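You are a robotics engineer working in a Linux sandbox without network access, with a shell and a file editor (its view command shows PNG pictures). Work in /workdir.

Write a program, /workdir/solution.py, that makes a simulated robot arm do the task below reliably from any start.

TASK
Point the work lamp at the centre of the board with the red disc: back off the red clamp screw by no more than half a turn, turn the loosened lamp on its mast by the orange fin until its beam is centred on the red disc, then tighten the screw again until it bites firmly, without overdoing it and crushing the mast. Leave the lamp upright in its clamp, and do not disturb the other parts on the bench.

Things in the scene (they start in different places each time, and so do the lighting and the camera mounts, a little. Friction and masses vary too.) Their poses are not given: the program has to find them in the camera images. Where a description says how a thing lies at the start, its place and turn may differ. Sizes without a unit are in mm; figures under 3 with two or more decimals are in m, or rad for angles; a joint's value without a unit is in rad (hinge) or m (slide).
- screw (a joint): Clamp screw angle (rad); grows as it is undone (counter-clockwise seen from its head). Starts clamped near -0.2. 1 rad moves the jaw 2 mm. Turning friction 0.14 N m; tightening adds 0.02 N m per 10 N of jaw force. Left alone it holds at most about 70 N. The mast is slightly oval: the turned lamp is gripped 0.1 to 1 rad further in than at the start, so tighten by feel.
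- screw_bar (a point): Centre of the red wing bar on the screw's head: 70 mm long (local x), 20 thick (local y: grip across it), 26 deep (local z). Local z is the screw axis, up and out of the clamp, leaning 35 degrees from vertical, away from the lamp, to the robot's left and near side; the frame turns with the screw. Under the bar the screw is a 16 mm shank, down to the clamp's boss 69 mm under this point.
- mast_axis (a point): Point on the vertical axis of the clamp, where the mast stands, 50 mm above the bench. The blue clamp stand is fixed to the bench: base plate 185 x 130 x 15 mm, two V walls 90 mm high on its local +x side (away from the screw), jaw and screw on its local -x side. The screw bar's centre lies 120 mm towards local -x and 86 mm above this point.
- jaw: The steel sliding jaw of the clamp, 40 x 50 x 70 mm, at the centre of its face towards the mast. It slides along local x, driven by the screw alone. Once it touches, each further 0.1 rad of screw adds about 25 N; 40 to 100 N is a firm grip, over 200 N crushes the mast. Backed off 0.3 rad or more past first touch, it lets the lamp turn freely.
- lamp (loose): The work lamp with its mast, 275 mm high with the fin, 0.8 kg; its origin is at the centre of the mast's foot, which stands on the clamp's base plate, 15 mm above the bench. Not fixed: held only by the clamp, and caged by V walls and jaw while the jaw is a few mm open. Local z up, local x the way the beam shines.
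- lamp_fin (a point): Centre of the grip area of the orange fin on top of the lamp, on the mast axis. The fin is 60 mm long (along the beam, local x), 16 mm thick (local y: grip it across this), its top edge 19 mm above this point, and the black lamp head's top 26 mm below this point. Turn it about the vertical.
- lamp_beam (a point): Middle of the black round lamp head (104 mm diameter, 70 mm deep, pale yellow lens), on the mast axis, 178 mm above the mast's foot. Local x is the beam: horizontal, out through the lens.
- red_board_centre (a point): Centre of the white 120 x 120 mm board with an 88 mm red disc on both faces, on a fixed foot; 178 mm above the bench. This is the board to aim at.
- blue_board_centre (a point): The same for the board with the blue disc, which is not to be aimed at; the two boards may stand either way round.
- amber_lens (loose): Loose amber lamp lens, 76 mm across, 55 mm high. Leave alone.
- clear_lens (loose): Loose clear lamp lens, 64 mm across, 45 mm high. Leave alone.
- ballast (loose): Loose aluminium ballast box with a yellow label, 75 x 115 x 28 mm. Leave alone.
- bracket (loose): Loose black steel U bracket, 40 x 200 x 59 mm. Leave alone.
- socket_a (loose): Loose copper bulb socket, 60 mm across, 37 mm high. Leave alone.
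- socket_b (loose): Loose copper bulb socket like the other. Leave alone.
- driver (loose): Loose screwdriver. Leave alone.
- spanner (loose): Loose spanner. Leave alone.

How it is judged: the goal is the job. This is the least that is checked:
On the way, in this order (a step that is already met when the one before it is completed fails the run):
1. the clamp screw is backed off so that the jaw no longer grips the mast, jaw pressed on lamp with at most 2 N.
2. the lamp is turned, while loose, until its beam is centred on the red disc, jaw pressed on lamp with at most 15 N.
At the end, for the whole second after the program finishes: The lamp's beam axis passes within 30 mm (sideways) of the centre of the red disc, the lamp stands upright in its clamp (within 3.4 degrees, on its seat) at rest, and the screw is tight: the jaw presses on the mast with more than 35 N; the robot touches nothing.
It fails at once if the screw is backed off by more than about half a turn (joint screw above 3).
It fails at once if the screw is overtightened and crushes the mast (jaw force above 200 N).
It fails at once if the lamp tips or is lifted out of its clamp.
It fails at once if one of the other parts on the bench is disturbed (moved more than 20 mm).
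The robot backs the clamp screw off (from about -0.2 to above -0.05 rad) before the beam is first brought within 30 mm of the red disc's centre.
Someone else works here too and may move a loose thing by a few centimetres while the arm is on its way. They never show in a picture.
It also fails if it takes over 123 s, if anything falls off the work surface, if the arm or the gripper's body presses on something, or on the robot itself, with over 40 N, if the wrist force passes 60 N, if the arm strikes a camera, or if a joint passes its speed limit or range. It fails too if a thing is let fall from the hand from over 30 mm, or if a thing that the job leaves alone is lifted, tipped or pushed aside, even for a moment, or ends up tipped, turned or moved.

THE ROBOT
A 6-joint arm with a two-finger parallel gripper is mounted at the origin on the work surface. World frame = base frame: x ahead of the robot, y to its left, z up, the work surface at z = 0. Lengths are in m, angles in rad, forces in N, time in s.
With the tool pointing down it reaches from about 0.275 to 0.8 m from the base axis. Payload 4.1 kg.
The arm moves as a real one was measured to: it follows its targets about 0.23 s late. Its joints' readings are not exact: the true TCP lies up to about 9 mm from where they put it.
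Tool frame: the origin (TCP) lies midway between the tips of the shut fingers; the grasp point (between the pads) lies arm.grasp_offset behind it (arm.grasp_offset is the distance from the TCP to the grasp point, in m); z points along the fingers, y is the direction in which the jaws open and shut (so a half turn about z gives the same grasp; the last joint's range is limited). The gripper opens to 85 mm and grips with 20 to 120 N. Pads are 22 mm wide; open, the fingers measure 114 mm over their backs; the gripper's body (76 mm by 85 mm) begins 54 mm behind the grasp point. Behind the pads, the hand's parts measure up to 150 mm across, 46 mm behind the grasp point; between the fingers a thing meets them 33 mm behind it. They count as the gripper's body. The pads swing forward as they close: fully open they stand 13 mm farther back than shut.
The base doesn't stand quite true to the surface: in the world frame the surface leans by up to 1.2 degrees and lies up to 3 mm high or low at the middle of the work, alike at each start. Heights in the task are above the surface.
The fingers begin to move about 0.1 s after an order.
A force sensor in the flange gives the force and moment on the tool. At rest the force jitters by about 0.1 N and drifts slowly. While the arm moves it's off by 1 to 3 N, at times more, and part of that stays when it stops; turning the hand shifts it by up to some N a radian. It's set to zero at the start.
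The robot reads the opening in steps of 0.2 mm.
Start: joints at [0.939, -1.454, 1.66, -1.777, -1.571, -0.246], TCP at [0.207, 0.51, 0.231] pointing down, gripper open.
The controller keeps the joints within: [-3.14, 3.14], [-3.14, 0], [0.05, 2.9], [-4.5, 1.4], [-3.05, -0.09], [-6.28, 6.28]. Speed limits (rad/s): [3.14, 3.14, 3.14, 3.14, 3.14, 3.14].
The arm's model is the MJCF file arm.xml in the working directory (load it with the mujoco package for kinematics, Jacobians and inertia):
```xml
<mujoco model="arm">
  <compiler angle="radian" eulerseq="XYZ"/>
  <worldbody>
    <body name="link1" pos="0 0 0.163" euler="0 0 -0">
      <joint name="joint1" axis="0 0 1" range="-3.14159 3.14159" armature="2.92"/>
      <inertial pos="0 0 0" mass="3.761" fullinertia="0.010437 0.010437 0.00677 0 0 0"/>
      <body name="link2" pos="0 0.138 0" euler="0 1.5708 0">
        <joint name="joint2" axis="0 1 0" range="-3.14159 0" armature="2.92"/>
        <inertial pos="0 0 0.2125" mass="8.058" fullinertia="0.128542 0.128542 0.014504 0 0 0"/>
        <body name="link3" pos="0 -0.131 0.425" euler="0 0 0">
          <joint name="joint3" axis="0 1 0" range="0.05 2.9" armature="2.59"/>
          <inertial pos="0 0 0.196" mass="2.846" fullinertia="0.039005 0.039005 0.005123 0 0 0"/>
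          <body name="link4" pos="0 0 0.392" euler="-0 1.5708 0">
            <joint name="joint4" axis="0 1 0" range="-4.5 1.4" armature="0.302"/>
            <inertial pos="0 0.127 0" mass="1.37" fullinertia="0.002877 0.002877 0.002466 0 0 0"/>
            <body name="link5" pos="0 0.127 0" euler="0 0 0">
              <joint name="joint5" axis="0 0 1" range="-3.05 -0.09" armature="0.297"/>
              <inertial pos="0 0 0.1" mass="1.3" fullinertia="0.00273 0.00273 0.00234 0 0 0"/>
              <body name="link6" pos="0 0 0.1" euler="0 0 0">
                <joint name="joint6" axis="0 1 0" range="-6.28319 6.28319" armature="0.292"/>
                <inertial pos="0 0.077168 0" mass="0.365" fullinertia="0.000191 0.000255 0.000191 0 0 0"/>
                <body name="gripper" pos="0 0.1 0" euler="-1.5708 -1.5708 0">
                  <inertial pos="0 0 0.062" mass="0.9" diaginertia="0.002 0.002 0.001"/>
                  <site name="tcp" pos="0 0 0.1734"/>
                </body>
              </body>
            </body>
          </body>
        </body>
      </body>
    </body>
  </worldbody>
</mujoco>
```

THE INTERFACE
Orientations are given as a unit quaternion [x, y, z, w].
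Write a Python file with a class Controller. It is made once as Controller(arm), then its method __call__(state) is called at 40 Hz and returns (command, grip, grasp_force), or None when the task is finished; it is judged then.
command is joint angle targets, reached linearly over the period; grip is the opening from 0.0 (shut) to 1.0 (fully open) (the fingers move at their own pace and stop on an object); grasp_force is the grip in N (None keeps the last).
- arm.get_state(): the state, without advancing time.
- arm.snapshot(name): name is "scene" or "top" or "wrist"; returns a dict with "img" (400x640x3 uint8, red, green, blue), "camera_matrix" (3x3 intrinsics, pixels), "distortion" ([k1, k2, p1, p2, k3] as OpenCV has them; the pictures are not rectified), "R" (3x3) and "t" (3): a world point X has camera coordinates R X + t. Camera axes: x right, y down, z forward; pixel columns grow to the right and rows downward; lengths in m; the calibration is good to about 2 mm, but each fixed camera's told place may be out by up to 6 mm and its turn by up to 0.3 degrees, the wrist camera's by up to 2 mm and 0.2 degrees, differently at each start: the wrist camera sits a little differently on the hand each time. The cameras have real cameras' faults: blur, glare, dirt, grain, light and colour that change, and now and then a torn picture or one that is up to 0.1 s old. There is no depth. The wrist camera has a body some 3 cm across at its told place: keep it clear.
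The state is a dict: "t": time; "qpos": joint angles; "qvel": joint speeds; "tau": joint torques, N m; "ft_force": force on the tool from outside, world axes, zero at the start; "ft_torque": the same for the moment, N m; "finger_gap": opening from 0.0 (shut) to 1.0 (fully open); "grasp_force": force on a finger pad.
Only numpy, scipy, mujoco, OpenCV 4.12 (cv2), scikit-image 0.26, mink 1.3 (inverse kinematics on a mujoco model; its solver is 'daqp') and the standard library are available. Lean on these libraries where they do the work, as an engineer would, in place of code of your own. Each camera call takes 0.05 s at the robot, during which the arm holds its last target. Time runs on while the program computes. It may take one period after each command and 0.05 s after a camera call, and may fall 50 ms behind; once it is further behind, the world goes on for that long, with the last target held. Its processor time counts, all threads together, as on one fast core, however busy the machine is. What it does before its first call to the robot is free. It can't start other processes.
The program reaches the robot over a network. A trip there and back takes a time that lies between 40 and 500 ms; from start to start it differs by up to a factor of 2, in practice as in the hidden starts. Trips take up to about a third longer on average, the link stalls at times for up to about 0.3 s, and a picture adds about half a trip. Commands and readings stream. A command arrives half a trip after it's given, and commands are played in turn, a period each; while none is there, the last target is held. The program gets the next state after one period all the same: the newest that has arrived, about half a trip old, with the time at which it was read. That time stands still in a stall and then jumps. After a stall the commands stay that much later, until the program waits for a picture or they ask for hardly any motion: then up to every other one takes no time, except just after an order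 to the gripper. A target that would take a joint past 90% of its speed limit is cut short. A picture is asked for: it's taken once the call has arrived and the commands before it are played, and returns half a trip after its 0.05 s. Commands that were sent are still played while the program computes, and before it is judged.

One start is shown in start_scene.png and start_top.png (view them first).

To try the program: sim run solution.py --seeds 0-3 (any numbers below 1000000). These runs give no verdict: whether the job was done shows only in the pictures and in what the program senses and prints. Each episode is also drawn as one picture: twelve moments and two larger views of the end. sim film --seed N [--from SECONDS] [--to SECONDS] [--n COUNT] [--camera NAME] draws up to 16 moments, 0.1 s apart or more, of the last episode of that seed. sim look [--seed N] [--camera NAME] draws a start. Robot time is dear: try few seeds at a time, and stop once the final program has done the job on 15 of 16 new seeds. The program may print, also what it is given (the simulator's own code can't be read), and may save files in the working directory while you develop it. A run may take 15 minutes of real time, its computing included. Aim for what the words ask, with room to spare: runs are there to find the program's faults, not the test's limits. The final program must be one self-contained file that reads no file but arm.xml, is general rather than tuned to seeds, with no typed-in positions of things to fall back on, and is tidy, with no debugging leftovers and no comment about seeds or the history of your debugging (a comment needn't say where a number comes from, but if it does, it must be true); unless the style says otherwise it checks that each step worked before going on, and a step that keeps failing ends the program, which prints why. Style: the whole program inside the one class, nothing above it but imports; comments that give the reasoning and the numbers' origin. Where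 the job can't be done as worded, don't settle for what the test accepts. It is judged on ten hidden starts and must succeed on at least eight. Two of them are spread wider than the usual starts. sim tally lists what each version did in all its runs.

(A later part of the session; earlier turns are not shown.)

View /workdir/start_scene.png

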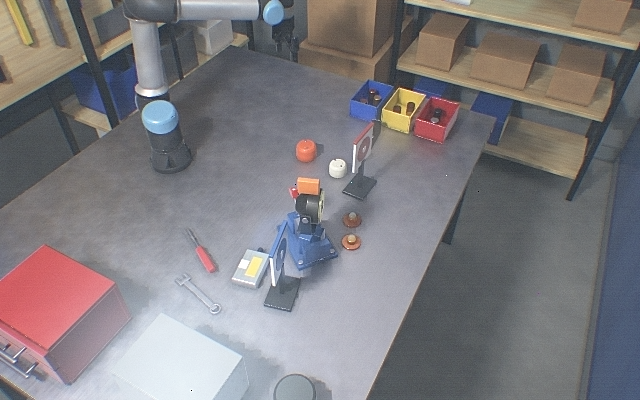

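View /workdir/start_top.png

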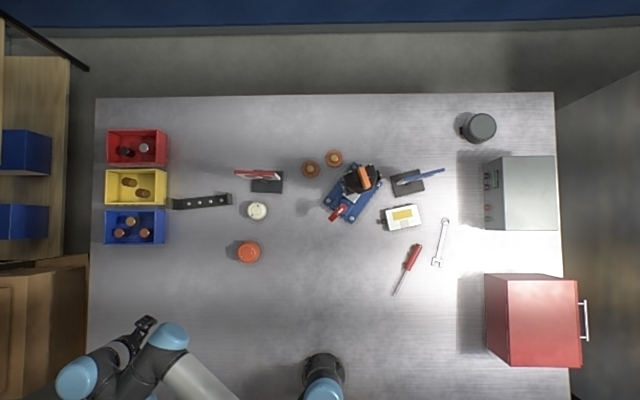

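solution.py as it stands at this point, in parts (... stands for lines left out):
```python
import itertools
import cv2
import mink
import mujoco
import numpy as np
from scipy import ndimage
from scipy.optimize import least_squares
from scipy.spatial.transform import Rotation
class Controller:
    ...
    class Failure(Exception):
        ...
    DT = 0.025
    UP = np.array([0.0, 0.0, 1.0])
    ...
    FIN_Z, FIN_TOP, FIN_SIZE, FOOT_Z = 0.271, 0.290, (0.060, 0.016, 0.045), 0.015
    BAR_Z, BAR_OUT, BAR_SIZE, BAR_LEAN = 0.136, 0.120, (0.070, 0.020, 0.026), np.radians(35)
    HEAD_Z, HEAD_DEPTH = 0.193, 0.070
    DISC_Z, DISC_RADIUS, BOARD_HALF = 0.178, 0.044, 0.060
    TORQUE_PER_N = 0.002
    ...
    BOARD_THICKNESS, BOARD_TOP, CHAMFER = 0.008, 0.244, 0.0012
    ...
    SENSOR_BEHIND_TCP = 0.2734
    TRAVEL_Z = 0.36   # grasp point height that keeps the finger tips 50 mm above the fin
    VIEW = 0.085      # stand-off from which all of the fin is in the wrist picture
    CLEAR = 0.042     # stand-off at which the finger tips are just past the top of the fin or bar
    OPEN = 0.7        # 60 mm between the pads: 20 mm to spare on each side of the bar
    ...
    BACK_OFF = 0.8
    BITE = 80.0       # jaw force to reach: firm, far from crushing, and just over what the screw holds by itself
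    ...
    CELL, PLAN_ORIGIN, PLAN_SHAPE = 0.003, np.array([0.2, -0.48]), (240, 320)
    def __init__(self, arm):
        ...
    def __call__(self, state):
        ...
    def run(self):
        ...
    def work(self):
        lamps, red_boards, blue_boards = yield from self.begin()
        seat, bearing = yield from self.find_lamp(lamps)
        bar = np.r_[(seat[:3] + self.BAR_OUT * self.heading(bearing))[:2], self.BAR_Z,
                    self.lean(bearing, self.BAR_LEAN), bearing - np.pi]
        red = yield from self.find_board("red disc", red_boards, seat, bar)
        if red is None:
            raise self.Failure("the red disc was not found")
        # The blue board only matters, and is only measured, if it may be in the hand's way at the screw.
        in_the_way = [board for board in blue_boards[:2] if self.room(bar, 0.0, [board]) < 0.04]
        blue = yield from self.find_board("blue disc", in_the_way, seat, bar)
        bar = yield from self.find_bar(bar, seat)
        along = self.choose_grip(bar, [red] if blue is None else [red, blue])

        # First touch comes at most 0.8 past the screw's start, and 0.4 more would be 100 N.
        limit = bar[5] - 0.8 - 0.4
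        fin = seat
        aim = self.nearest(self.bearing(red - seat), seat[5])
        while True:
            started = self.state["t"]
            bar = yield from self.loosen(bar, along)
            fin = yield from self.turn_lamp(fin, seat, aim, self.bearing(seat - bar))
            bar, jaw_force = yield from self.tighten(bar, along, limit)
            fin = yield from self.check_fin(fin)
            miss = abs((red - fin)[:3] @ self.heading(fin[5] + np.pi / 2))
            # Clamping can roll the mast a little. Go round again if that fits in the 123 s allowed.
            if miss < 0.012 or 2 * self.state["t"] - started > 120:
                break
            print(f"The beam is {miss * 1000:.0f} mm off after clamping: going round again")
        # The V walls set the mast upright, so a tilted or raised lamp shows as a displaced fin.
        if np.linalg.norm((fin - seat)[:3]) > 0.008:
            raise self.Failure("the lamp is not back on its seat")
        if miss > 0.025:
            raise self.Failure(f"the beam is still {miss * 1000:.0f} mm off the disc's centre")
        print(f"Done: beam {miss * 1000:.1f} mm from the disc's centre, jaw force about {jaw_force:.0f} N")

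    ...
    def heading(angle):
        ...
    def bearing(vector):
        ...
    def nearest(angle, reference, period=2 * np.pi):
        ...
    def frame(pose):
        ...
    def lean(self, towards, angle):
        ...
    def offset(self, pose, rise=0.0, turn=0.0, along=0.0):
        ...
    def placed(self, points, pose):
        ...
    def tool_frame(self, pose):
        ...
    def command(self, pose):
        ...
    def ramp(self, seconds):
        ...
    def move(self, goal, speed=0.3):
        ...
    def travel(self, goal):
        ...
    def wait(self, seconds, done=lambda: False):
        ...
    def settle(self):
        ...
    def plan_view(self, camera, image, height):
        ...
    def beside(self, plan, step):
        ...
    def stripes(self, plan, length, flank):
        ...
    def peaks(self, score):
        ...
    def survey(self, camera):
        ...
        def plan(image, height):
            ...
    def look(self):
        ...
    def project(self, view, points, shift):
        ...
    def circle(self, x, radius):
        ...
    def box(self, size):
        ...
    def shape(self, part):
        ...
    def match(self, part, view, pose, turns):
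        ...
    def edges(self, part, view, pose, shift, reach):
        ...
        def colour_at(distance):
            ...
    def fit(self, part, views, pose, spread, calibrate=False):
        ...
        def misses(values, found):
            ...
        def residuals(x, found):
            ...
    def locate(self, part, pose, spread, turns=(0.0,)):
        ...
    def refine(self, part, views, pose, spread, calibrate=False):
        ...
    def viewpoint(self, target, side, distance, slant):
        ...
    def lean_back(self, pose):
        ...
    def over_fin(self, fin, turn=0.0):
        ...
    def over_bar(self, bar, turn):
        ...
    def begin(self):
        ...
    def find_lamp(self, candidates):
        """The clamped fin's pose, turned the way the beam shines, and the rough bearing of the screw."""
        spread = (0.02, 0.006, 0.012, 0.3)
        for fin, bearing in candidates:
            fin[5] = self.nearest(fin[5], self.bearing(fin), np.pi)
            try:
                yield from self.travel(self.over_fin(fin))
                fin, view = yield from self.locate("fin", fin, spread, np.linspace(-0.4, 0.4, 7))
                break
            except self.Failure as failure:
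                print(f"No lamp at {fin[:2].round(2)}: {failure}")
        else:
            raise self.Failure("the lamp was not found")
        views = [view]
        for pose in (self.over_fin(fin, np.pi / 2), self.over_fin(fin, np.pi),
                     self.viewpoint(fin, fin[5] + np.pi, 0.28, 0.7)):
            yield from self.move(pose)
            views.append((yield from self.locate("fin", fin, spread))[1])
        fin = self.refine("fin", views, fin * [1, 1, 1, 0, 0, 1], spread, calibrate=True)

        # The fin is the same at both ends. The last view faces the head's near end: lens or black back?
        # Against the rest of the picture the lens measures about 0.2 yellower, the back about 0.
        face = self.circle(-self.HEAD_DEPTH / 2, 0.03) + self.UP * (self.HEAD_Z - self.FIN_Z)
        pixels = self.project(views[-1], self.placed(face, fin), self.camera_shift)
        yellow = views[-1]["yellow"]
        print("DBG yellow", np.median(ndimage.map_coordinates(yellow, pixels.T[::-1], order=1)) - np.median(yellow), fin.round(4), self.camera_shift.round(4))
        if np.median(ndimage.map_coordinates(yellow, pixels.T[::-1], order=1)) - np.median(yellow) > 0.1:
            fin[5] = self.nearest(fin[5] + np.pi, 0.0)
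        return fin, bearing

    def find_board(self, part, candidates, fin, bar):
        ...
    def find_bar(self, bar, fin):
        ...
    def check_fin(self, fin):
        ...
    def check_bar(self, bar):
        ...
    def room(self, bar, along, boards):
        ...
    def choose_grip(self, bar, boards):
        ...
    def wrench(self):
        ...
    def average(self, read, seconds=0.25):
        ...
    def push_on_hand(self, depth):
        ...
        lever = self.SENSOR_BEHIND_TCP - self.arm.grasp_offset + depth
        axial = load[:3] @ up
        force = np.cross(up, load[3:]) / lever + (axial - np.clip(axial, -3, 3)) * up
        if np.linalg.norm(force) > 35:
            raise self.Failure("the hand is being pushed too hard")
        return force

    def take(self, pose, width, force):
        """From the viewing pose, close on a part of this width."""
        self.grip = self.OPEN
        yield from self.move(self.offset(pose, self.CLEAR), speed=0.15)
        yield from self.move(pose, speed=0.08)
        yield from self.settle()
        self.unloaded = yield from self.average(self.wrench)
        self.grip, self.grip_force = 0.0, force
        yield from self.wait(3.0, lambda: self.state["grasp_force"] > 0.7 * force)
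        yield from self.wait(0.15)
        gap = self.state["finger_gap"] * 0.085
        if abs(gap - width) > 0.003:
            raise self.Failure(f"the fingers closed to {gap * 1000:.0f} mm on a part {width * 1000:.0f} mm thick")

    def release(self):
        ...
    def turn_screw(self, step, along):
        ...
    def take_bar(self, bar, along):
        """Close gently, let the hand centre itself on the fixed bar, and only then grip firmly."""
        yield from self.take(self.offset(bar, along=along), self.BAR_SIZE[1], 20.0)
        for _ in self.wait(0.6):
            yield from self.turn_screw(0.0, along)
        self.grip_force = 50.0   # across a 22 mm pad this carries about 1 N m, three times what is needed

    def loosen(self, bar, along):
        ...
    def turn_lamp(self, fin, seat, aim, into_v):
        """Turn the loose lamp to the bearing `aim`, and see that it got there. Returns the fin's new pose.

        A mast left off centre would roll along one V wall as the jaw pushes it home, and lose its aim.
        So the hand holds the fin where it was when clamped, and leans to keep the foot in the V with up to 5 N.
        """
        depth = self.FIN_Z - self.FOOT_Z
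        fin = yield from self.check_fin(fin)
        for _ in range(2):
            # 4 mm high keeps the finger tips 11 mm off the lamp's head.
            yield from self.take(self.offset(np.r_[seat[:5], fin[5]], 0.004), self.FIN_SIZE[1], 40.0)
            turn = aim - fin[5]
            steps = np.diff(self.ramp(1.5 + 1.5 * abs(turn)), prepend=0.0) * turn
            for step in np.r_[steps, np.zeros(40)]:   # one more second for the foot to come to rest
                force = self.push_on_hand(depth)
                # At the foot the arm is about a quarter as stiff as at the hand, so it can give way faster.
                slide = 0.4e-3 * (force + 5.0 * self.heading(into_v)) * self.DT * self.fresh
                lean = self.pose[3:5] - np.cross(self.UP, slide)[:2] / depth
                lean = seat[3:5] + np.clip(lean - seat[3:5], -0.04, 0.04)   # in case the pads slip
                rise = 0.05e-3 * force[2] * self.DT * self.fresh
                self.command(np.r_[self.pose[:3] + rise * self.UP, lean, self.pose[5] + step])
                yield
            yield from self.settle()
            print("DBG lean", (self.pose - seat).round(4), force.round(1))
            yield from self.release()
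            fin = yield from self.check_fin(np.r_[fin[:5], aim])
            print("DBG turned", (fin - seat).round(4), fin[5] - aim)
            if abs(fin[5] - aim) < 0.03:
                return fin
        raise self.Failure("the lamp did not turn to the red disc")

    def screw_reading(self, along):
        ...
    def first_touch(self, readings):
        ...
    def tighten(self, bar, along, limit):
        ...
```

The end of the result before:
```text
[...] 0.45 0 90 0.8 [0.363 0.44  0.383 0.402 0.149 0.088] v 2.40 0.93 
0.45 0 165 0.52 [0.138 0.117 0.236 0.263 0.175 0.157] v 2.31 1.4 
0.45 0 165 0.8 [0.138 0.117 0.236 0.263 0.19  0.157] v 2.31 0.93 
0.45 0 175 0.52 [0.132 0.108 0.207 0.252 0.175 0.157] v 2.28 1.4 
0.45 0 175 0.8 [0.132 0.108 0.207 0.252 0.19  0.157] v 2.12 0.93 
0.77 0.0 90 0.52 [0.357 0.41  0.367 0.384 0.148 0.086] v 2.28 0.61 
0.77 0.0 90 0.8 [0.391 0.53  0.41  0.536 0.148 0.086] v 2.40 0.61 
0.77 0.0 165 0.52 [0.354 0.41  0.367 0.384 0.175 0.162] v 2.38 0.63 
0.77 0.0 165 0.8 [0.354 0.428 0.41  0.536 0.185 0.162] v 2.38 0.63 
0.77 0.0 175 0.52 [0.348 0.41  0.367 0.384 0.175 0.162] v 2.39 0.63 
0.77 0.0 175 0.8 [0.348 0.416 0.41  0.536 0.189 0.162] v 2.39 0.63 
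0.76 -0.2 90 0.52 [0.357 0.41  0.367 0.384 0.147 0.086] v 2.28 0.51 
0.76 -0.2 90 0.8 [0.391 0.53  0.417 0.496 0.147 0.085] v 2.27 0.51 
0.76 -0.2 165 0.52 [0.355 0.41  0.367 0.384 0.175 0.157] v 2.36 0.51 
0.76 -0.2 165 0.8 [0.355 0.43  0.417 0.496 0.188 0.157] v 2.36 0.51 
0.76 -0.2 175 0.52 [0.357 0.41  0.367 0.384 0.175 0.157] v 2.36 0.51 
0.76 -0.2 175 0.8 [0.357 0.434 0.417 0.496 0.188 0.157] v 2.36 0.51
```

```bash
cd /workdir; cat solution.py wrap.txt > dev.py; sim run dev.py --seeds 201,129,167,138; sed -e 's/fin\[5\] = self.nearest(fin\[5\], self.bearing(fin), np.pi)/fin[5] = self.nearest(fin[5], self.bearing(fin) - np.pi, np.pi)/' -e 's/if miss < 0.012 or 2 \* self.state\["t"\] - started > 120:/if started > 50:/' dev.py > rig.py; sim run rig.py --seeds 169
```

```text
seed 201: ran (74.52 s, 0.5 s of it while the program computed)
  peaks (forces smoothed over 0.04 s; joint_speed as a share of its limit): {'wrist_N': 11.05, 'joint_speed': 0.73}
  printed:
    DBG yellow 0.007546217 [ 0.6177 -0.1649  0.2745  0.0085 -0.0139 -0.6121] [-0.0011  0.0007  0.0015]
    DBG rooms [0.157 0.154 0.161 0.148 0.166] [ 0.6071 -0.0443  0.1412 -0.5999 -0.0744 -1.6422]
    DBG lean [-1.000e-04 -0.000e+00  4.000e-03 -1.740e-02 -8.600e-03 -9.093e-01] [ 0.6  2.7 -0. ]
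    DBG turned [ 7.000e-04 -1.200e-03  2.200e-03  8.000e-04 -3.800e-03 -9.046e-01] 0.004680086013409079
    DBG touch -1.202 0.2 66
    DBG touch -1.21 0.24 84
    DBG bar 0.054794951617786136
    Done: beam 1.2 mm from the disc's centre, jaw force about 64 N
    saved d/r_2232542.pkl
seed 129: ran (73.27 s, 0.47 s of it while the program computed)
  peaks (forces smoothed over 0.04 s; joint_speed as a share of its limit): {'wrist_N': 6.35, 'joint_speed': 0.64}
  printed:
    DBG yellow 0.01933615 [ 0.5288  0.0106  0.275  -0.0008 -0.0157  0.4794] [-0.0018  0.0008  0.001 ]
    DBG rooms [0.134 0.13  0.13  0.124 0.125] [ 0.4202  0.0586  0.1413 -0.2462 -0.58   -0.5273]
    DBG lean [-1.000e-04  0.000e+00  4.100e-03 -8.700e-03 -1.200e-02  5.056e-01] [-3.7  0.5  2. ]
    DBG turned [-2.00e-04 -5.00e-04  6.00e-04  6.00e-04 -4.00e-04  5.01e-01] -0.004682574073395895
    DBG touch -0.886 0.22 65
    DBG touch -0.887 0.27 83
    DBG bar 0.06779883352033034
    Done: beam 0.3 mm from the disc's centre, jaw force about 62 N
    saved d/r_2232559.pkl
seed 167: ran (77.03 s, 0.5 s of it while the program computed)
  peaks (forces smoothed over 0.04 s; joint_speed as a share of its limit): {'wrist_N': 15.1, 'joint_speed': 0.7}
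  printed:
    DBG yellow -0.0037328866 [ 0.6339  0.1156  0.2781  0.0079 -0.0135 -0.0124] [-0.0013 -0.0003  0.0007]
    DBG rooms [0.018 0.013 0.013 0.007 0.007] [ 0.5706  0.218   0.1438 -0.4999 -0.3453 -1.1163]
    DBG lean [-1.000e-04 -0.000e+00  4.000e-03 -2.120e-02 -1.320e-02  1.672e+00] [-1.2  3.2 -0.1]
    DBG turned [-9.0000e-04  1.6000e-03  1.7000e-03  1.0000e-03 -1.1000e-03  1.6748e+00] 0.002772877252188888
    DBG touch -1.506 0.19 58
    DBG touch -1.514 0.25 83
    DBG bar 0.07930938866340798
    Done: beam 9.7 mm from the disc's centre, jaw force about 57 N
    saved d/r_2232608.pkl
seed 138: ran (77.14 s, 0.51 s of it while the program computed)
  peaks (forces smoothed over 0.04 s; joint_speed as a share of its limit): {'wrist_N': 21.14, 'joint_speed': 0.67}
  printed:
    DBG yellow -0.009724056 [ 0.6071  0.0315  0.2778  0.0062 -0.0111  0.2907] [-0.0035 -0.0012  0.0003]
    DBG rooms [0.028 0.023 0.024 0.02  0.017] [ 0.5071  0.0961  0.1433 -0.3277 -0.5334 -0.7861]
    DBG lean [-0.     -0.      0.0041 -0.0211 -0.0155  1.1735] [-3.2  0.7  1. ]
    DBG turned [-7.0000e-04 -5.0000e-04  8.0000e-04 -1.0000e-04 -1.0000e-03  1.1725e+00] -0.0010151046714155232
    DBG touch -1.182 0.2 66
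    DBG touch -1.19 0.24 82
    DBG bar 0.043875784627122494
    Done: beam 1.1 mm from the disc's centre, jaw force about 67 N
    saved d/r_2232587.pkl
seed 129 drawn, picture: /workdir/pics/film_15_129.png
seed 138 drawn, picture: /workdir/pics/film_15_138.png
seed 167 drawn, picture: /workdir/pics/film_15_167.png
seed 201 drawn, picture: /workdir/pics/film_15_201.png
4 run
seed 169: ran (116.48 s, 0.42 s of it while the program computed)
  peaks (forces smoothed over 0.04 s; joint_speed as a share of its limit): {'wrist_N': 14.51, 'joint_speed': 0.74}
  printed:
    DBG yellow 0.124887146 [ 4.5750e-01  9.1000e-03  2.7250e-01 -2.5000e-03 -1.1300e-02 -3.2953e+00] [-0.002   0.0009  0.    ]
    DBG rooms [0.375 0.371 0.377 0.366 0.38 ] [ 0.4075  0.1192  0.1387 -0.5471 -0.2797 -1.2736]
    DBG lean [-0.      0.      0.004  -0.0051 -0.016  -0.9817] [ 0.   3.4 -0. ]
    DBG turned [ 1.400e-03  1.000e-04  2.000e-03  4.000e-04 -1.200e-03 -9.767e-01] 0.005032280831514635
    DBG touch -1.196 0.19 66
    DBG touch -1.194 0.24 84
    DBG bar 0.03480583444011787
    The beam is 2 mm off after clamping: going round again
    DBG lean [-0.      0.      0.004  -0.0078 -0.0101 -0.9817] [-0.7  3.   0.5]
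    DBG turned [ 0.000e+00 -2.000e-04  2.700e-03  6.000e-04 -3.900e-03 -9.836e-01] -0.0019246273469444297
    DBG touch -0.616 0.19 65
    DBG touch -0.627 0.23 85
    DBG bar 0.05798022239946654
    Done: beam 12.6 mm from the disc's centre, jaw force about 63 N
    saved d/r_2233610.pkl
seed 169 drawn, picture: /workdir/pics/film_16_169.png
1 run
```

```bash
cd /workdir; cat > an4.py <<'E'
import sys,pickle,numpy as np
from solution import Controller
c=Controller(None); np.set_printoptions(precision=1,suppress=True)
for f in sys.argv[1:]:
    L,F,S=pickle.load(open(f,'rb'))
    seat=[r[0] for p,v,_,_,r,t,_ in F if p=='fin' and len(v)>1][0]; bar=[r[0] for p,v,_,_,r,t,_ in F if p=='bar' and len(v)>1][0]
    x=c.heading(c.bearing(seat-bar)); y=np.cross(c.UP,x); print(f,'minshare %.2f'%min(r[2] for *_,r,t,_ in F), 'aim rel clamp')
    for p,v,_,_,r,t,_ in F:
        if p=='fin' and t>25: d=(r[0]-seat)[:3]*1e3; print('   t%.0f'%t,np.array([d@x,d@y,d[2]]),'yaw %.3f'%(c.nearest(r[0][5]-c.bearing(x),0)))
E
python an4.py d/r_2232608.pkl d/r_2233610.pkl d/r_2232542.pkl d/r_2232559.pkl d/r_2232587.pkl d/r_2230586.pkl; python plot.py d/r_2232608.pkl 42 58; cp p.png p2.png;  python plot.py d/r_2233610.pkl 76 112
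```

View /workdir/p2.png

View /workdir/p.png

```text
d/r_2232608.pkl minshare 0.81 aim rel clamp
   t41 [0.1 0.5 1.9] yaw 1.007
   t51 [-1.8  0.1  1.7] yaw 2.679
   t76 [-1.1  0.7  2.1] yaw 2.637
d/r_2233610.pkl minshare 0.72 aim rel clamp
   t46 [-0.2  0.3  0.8] yaw 0.992
   t56 [0.5 1.3 2. ] yaw 0.014
   t75 [1.1 1.2 3.8] yaw 0.011
   t90 [1.  1.2 2.8] yaw 0.006
   t98 [ 0.2 -0.   2.7] yaw 0.007
   t115 [1.1 1.2 3.2] yaw -0.029
d/r_2232542.pkl minshare 0.74 aim rel clamp
   t43 [0.2 0.3 1.4] yaw 0.872
   t53 [1.3 0.6 2.2] yaw -0.033
   t73 [1.7 0.4 2.7] yaw -0.034
d/r_2232559.pkl minshare 0.82 aim rel clamp
   t43 [-0.2 -0.1  0.2] yaw 0.901
   t52 [ 0.1 -0.6  0.6] yaw 1.396
   t72 [ 0.2 -0.5  0.7] yaw 1.401
d/r_2232587.pkl minshare 0.83 aim rel clamp
   t43 [-0.2  0.1  0.8] yaw 0.864
   t53 [-0.3 -0.9  0.8] yaw 2.036
   t76 [ 0.  -0.8  0.6] yaw 2.041
d/r_2230586.pkl minshare 0.15 aim rel clamp
   t44 [0.1 0.5 1.3] yaw 0.920
   t54 [-0.6 -0.2  1.3] yaw 2.255
   t76 [-0.5 -0.1  1.3] yaw 2.262
```

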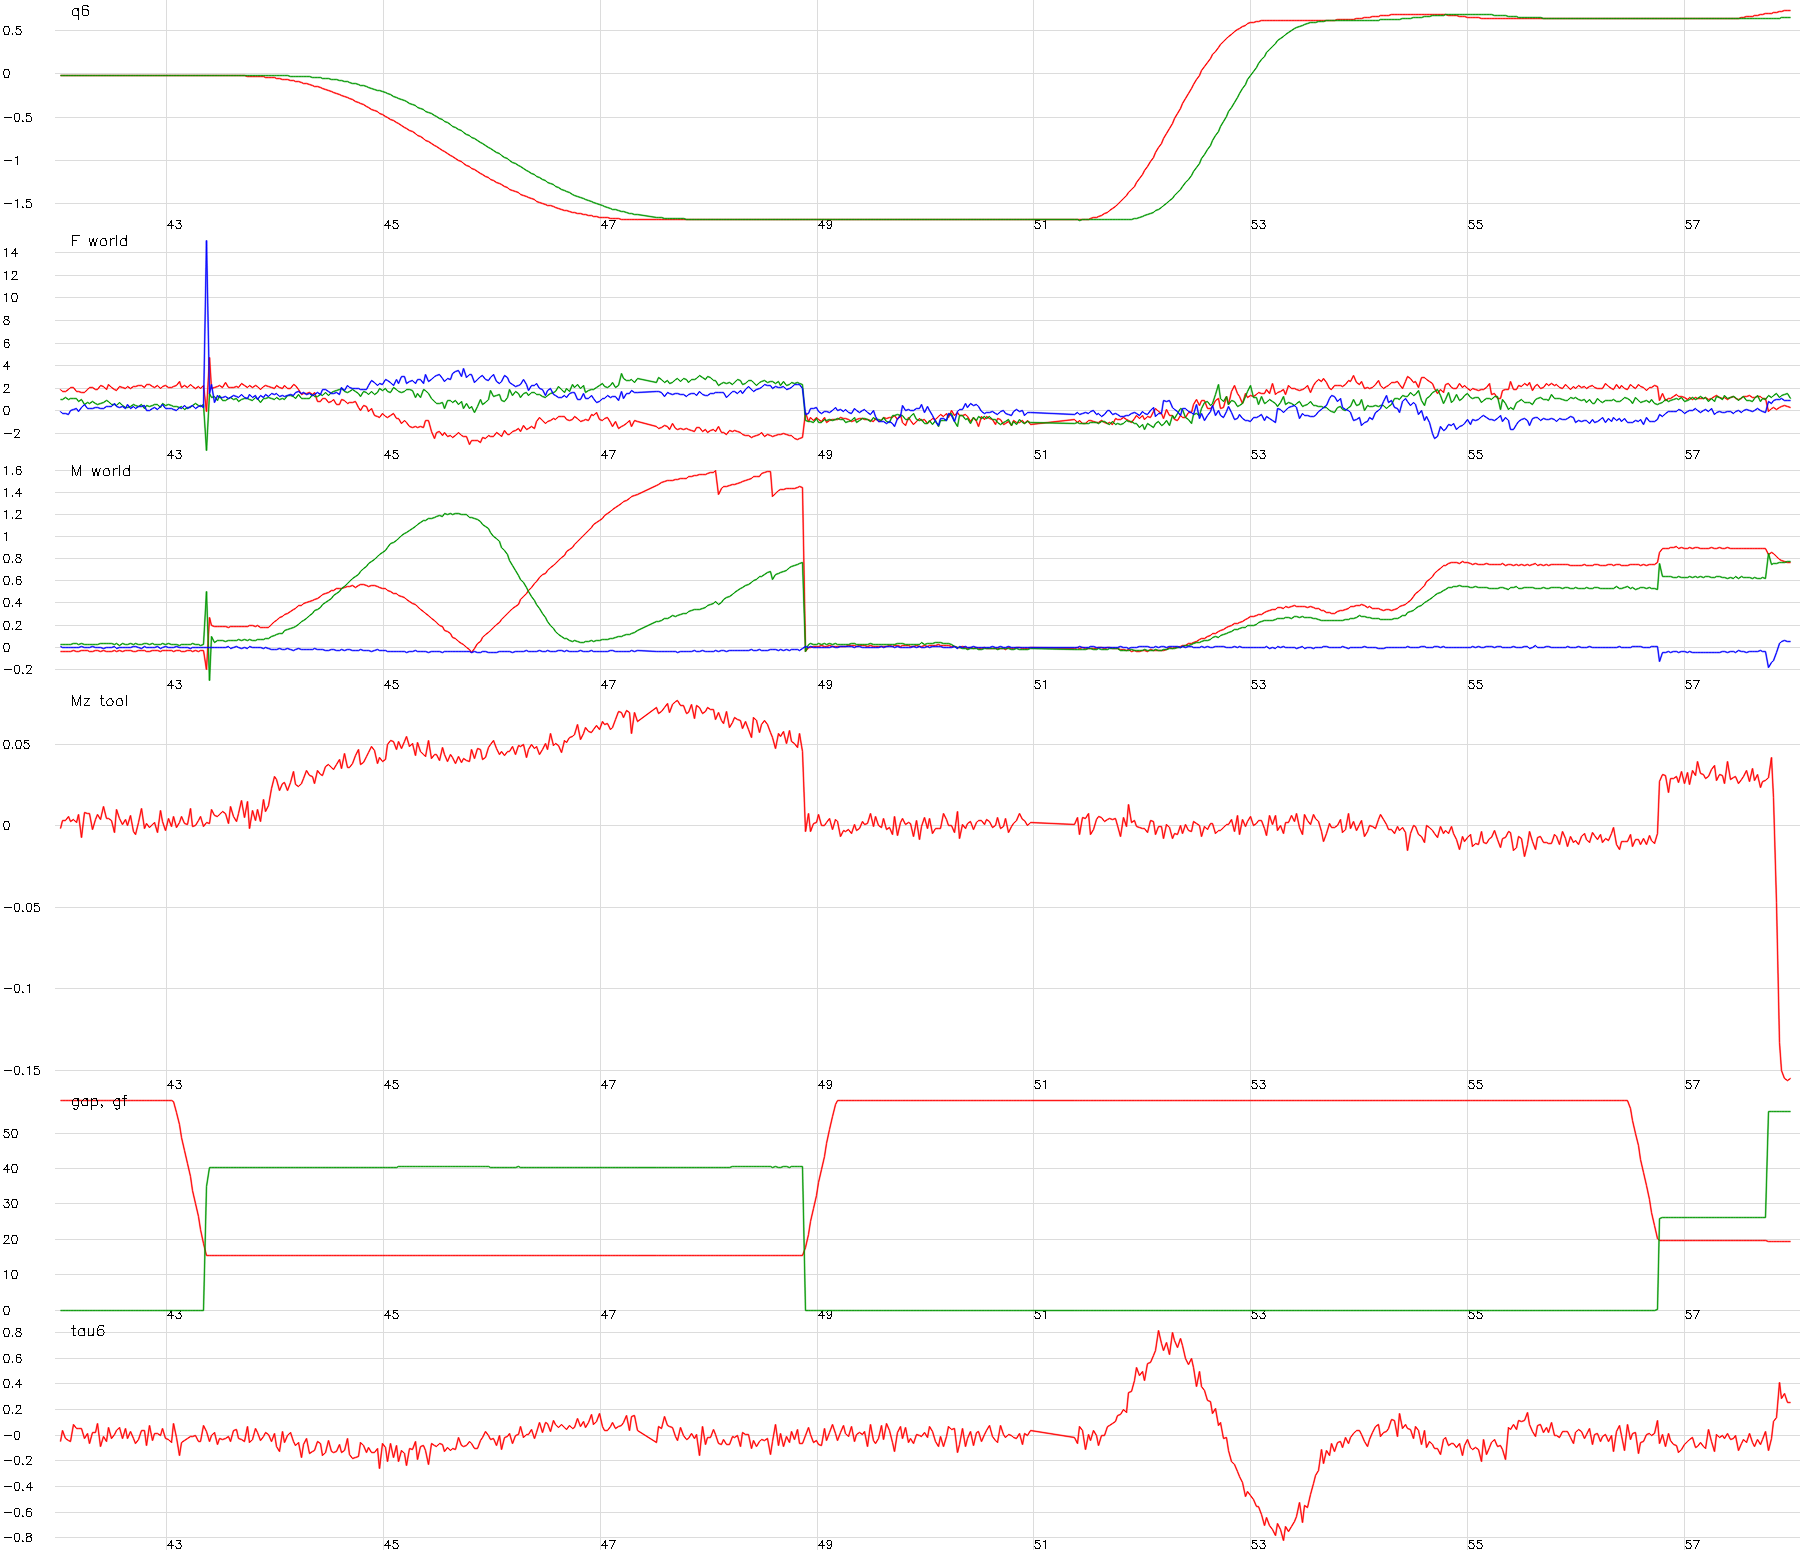

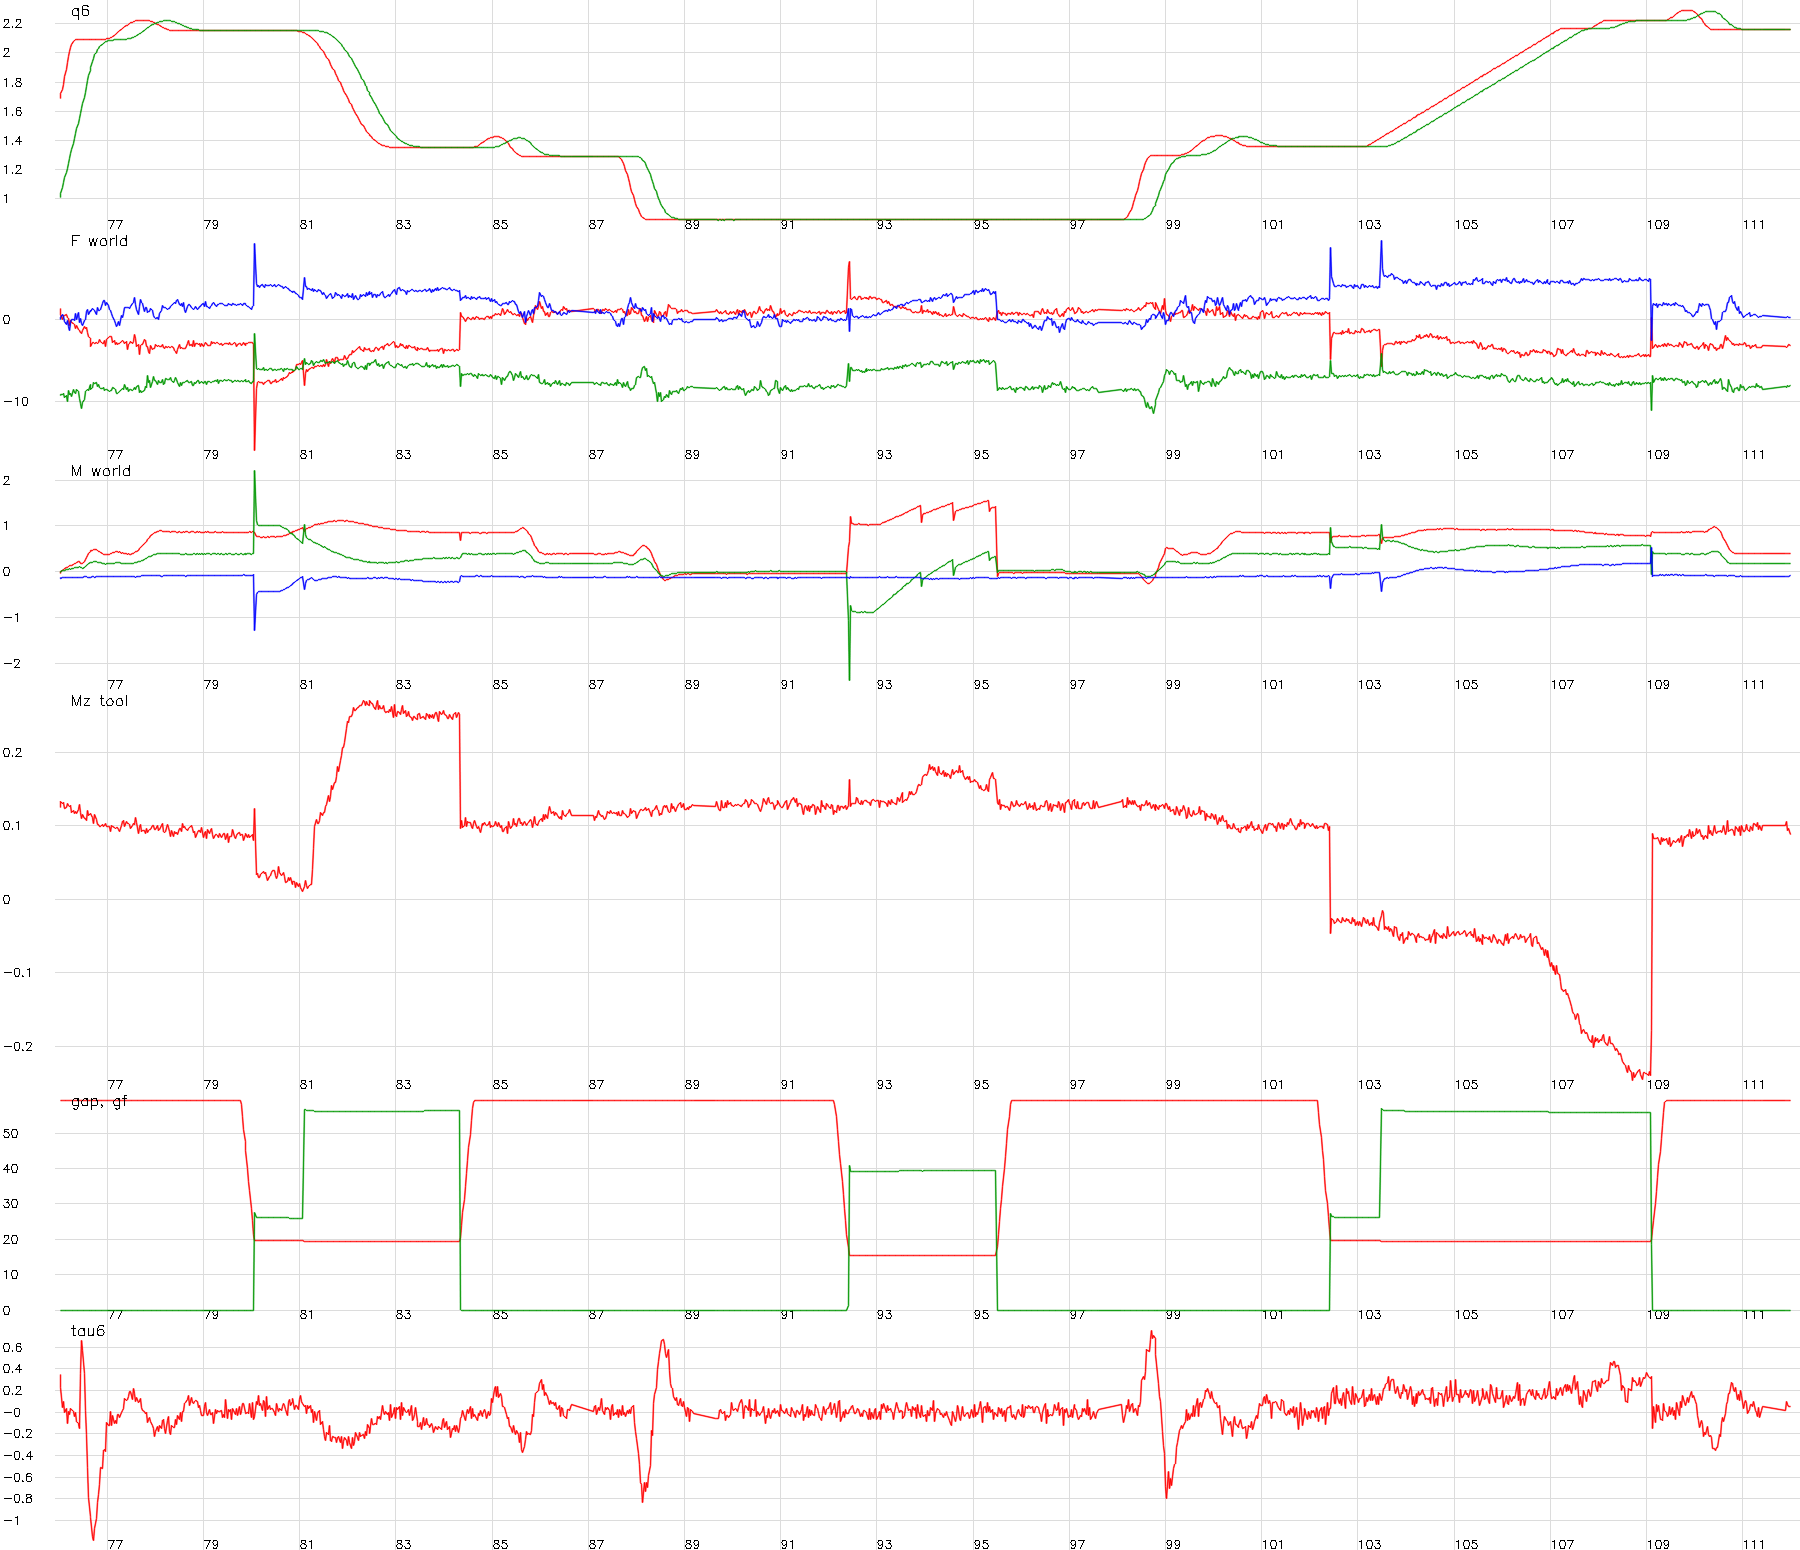

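```bash
cd /workdir; python - <<'E'
s=open('solution.py').read()
def rep(a,b):
    global s
    assert a in s,a
    s=s.replace(a,b)
rep('''            # 4 mm high keeps the finger tips 11 mm off the lamp's head.
            yield from self.take(self.offset(np.r_[seat[:5], fin[5]], 0.004), self.FIN_SIZE[1], 40.0)
            turn = aim - fin[5]
            steps = np.diff(self.ramp(1.5 + 1.5 * abs(turn)), prepend=0.0) * turn
            for step in np.r_[steps, np.zeros(40)]:   # one more second for the foot to come to rest
''','''            # 2 mm high keeps the finger tips 9 mm off the lamp's head.
            yield from self.take(self.offset(np.r_[seat[:5], fin[5]], 0.002), self.FIN_SIZE[1])
            self.grip_force = 90.0   # at 40 N the pads slip with 3 N on the foot
            sweep = fin[5] + (aim - fin[5]) * self.ramp(1.5 + 1.3 * abs(aim - fin[5]))
            wiggle = aim + 0.06 * np.sin(3 * np.pi * self.ramp(2.2))   # frees the foot from friction
            for turn in np.r_[sweep, wiggle]:
''')
rep("lean, self.pose[5] + step])","lean, turn])")
rep("force + 5.0 * self.heading","force + 6.0 * self.heading"); rep("with up to 5 N.","with 6 N.")
rep('''    def take(self, pose, width, force):
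        """From the viewing pose, close on a part of this width."""''','''    def take(self, pose, width):
        """From the viewing pose, close on a part of this width, with the gripper's least force."""''')
rep("self.grip, self.grip_force = 0.0, force","self.grip, self.grip_force = 0.0, 20.0"); rep("> 0.7 * force)","> 14.0)")
rep("self.BAR_SIZE[1], 20.0)","self.BAR_SIZE[1])")
rep("the lens measures about 0.2 yellower, the back about 0.","the lens measures about 0.12 yellower, the back under 0.03."); rep("np.median(yellow) > 0.1:","np.median(yellow) > 0.07:")
open('solution.py','w').write(s)
E
cat solution.py wrap.txt > dev.py; sim run dev.py --seeds 167,175,125,154 | tee o.txt; python an4.py $(grep -o 'd/r_.*pkl' o.txt); python plot.py $(grep -o 'd/r_.*pkl' o.txt|head -1) 42 58
```

View /workdir/p.png

```text
seed 167: ran (78.33 s, 0.5 s of it while the program computed)
  peaks (forces smoothed over 0.04 s; joint_speed as a share of its limit): {'wrist_N': 15.1, 'joint_speed': 0.7}
  printed:
    DBG yellow -0.0037328866 [ 0.6339  0.1156  0.2781  0.0079 -0.0135 -0.0124] [-0.0013 -0.0003  0.0007]
    DBG rooms [0.018 0.013 0.013 0.007 0.007] [ 0.5706  0.218   0.1438 -0.4999 -0.3453 -1.1163]
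    DBG lean [-0.     -0.      0.002  -0.0259 -0.0191  1.672 ] [-1.3  4.2 -0.1]
    DBG turned [-1.0000e-04  1.4000e-03  2.0000e-03  1.1000e-03 -1.1000e-03  1.6763e+00] 0.004288013755630038
    DBG touch -1.456 0.19 58
    DBG touch -1.464 0.25 83
    DBG bar 0.0511596587295613
    Done: beam 0.4 mm from the disc's centre, jaw force about 66 N
    saved d/r_2234582.pkl
seed 175: ran (73.81 s, 0.49 s of it while the program computed)
  peaks (forces smoothed over 0.04 s; joint_speed as a share of its limit): {'wrist_N': 20.26, 'joint_speed': 0.71}
  printed:
    DBG yellow -0.0057729753 [ 0.589   0.1055  0.2777  0.0105 -0.0157 -0.091 ] [-0.0002  0.0007  0.0016]
    DBG rooms [0.098 0.093 0.093 0.088 0.087] [ 0.5206  0.2051  0.1438 -0.4986 -0.3657 -1.158 ]
    DBG lean [-0.     -0.      0.0022 -0.0233 -0.0062  0.5994] [-3.3  3.7  0.9]
    DBG turned [-4.000e-04 -5.000e-04  1.200e-03  2.900e-03 -2.000e-04  5.981e-01] -0.001321822600232836
    DBG touch -0.866 0.19 63
    DBG touch -0.873 0.24 84
    DBG bar 0.047014754346857535
    Done: beam 0.6 mm from the disc's centre, jaw force about 67 N
    saved d/r_2234572.pkl
seed 125: ran (75.54 s, 0.47 s of it while the program computed)
  peaks (forces smoothed over 0.04 s; joint_speed as a share of its limit): {'wrist_N': 15.6, 'joint_speed': 0.73}
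  printed:
    DBG yellow 0.00096566975 [ 0.702  -0.1197  0.2779  0.0065 -0.0139  0.0039] [-0.0004 -0.0001  0.0009]
    DBG rooms [0.19  0.185 0.196 0.18  0.202] [ 0.6387 -0.0177  0.1444 -0.5188 -0.3433 -1.1936]
    DBG lean [-0.     -0.      0.0022 -0.0133 -0.0182 -1.8654] [-2.8  5.   1. ]
    DBG turned [-8.0000e-04 -4.0000e-04  1.0000e-03  1.3000e-03 -9.0000e-04 -1.8613e+00] 0.004105845078663517
    DBG touch -1.362 0.19 61
    DBG touch -1.371 0.24 82
    DBG bar 0.06018446909175723
    Done: beam 2.9 mm from the disc's centre, jaw force about 61 N
    saved d/r_2234593.pkl
seed 154: ran (82.0 s, 0.51 s of it while the program computed)
  peaks (forces smoothed over 0.04 s; joint_speed as a share of its limit): {'wrist_N': 13.85, 'joint_speed': 0.7}
  printed:
    DBG yellow 0.0091672465 [ 0.6695 -0.0323  0.2775  0.0125 -0.0148 -0.4069] [-0.0016  0.      0.0013]
    DBG rooms [ 0.017  0.025  0.007  0.03  -0.002] [ 0.6519  0.0876  0.1439 -0.593  -0.1124 -1.5284]
    DBG lean [-0.0000e+00 -0.0000e+00  2.0000e-03 -3.5900e-02 -1.2200e-02  2.1669e+00] [ 1.6  4.3 -0.1]
    DBG turned [ 9.0000e-04  8.0000e-04  2.5000e-03  1.0000e-03 -1.6000e-03  2.1694e+00] 0.0025166425835791983
    DBG touch -1.226 0.18 59
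    DBG touch -1.231 0.24 81
    DBG bar 0.04497763750026218
    Done: beam 0.4 mm from the disc's centre, jaw force about 66 N
    saved d/r_2234650.pkl
seed 125 drawn, picture: /workdir/pics/film_20_125.png
seed 154 drawn, picture: /workdir/pics/film_20_154.png
seed 167 drawn, picture: /workdir/pics/film_20_167.png
seed 175 drawn, picture: /workdir/pics/film_20_175.png
4 run
d/r_2234582.pkl minshare 0.81 aim rel clamp
   t41 [0.1 0.5 1.9] yaw 1.007
   t53 [-1.2  0.7  2. ] yaw 2.680
   t77 [-1.   0.5  1.6] yaw 2.674
d/r_2234572.pkl minshare 0.83 aim rel clamp
   t42 [0.  0.1 0.6] yaw 0.881
   t53 [ 0.2 -0.6  1.2] yaw 1.476
   t72 [ 0.3 -0.5  1.5] yaw 1.476
d/r_2234593.pkl minshare 0.86 aim rel clamp
   t41 [-0.1  0.2  0.7] yaw 1.021
   t53 [-0.1 -0.9  1. ] yaw -0.842
   t74 [ 0.3 -0.7  0.7] yaw -0.831
d/r_2234650.pkl minshare 0.71 aim rel clamp
   t44 [0.2 0.7 1.8] yaw 1.024
   t57 [-0.7  1.   2.5] yaw -3.096
   t80 [-0.8  0.9  2.9] yaw -3.097
```

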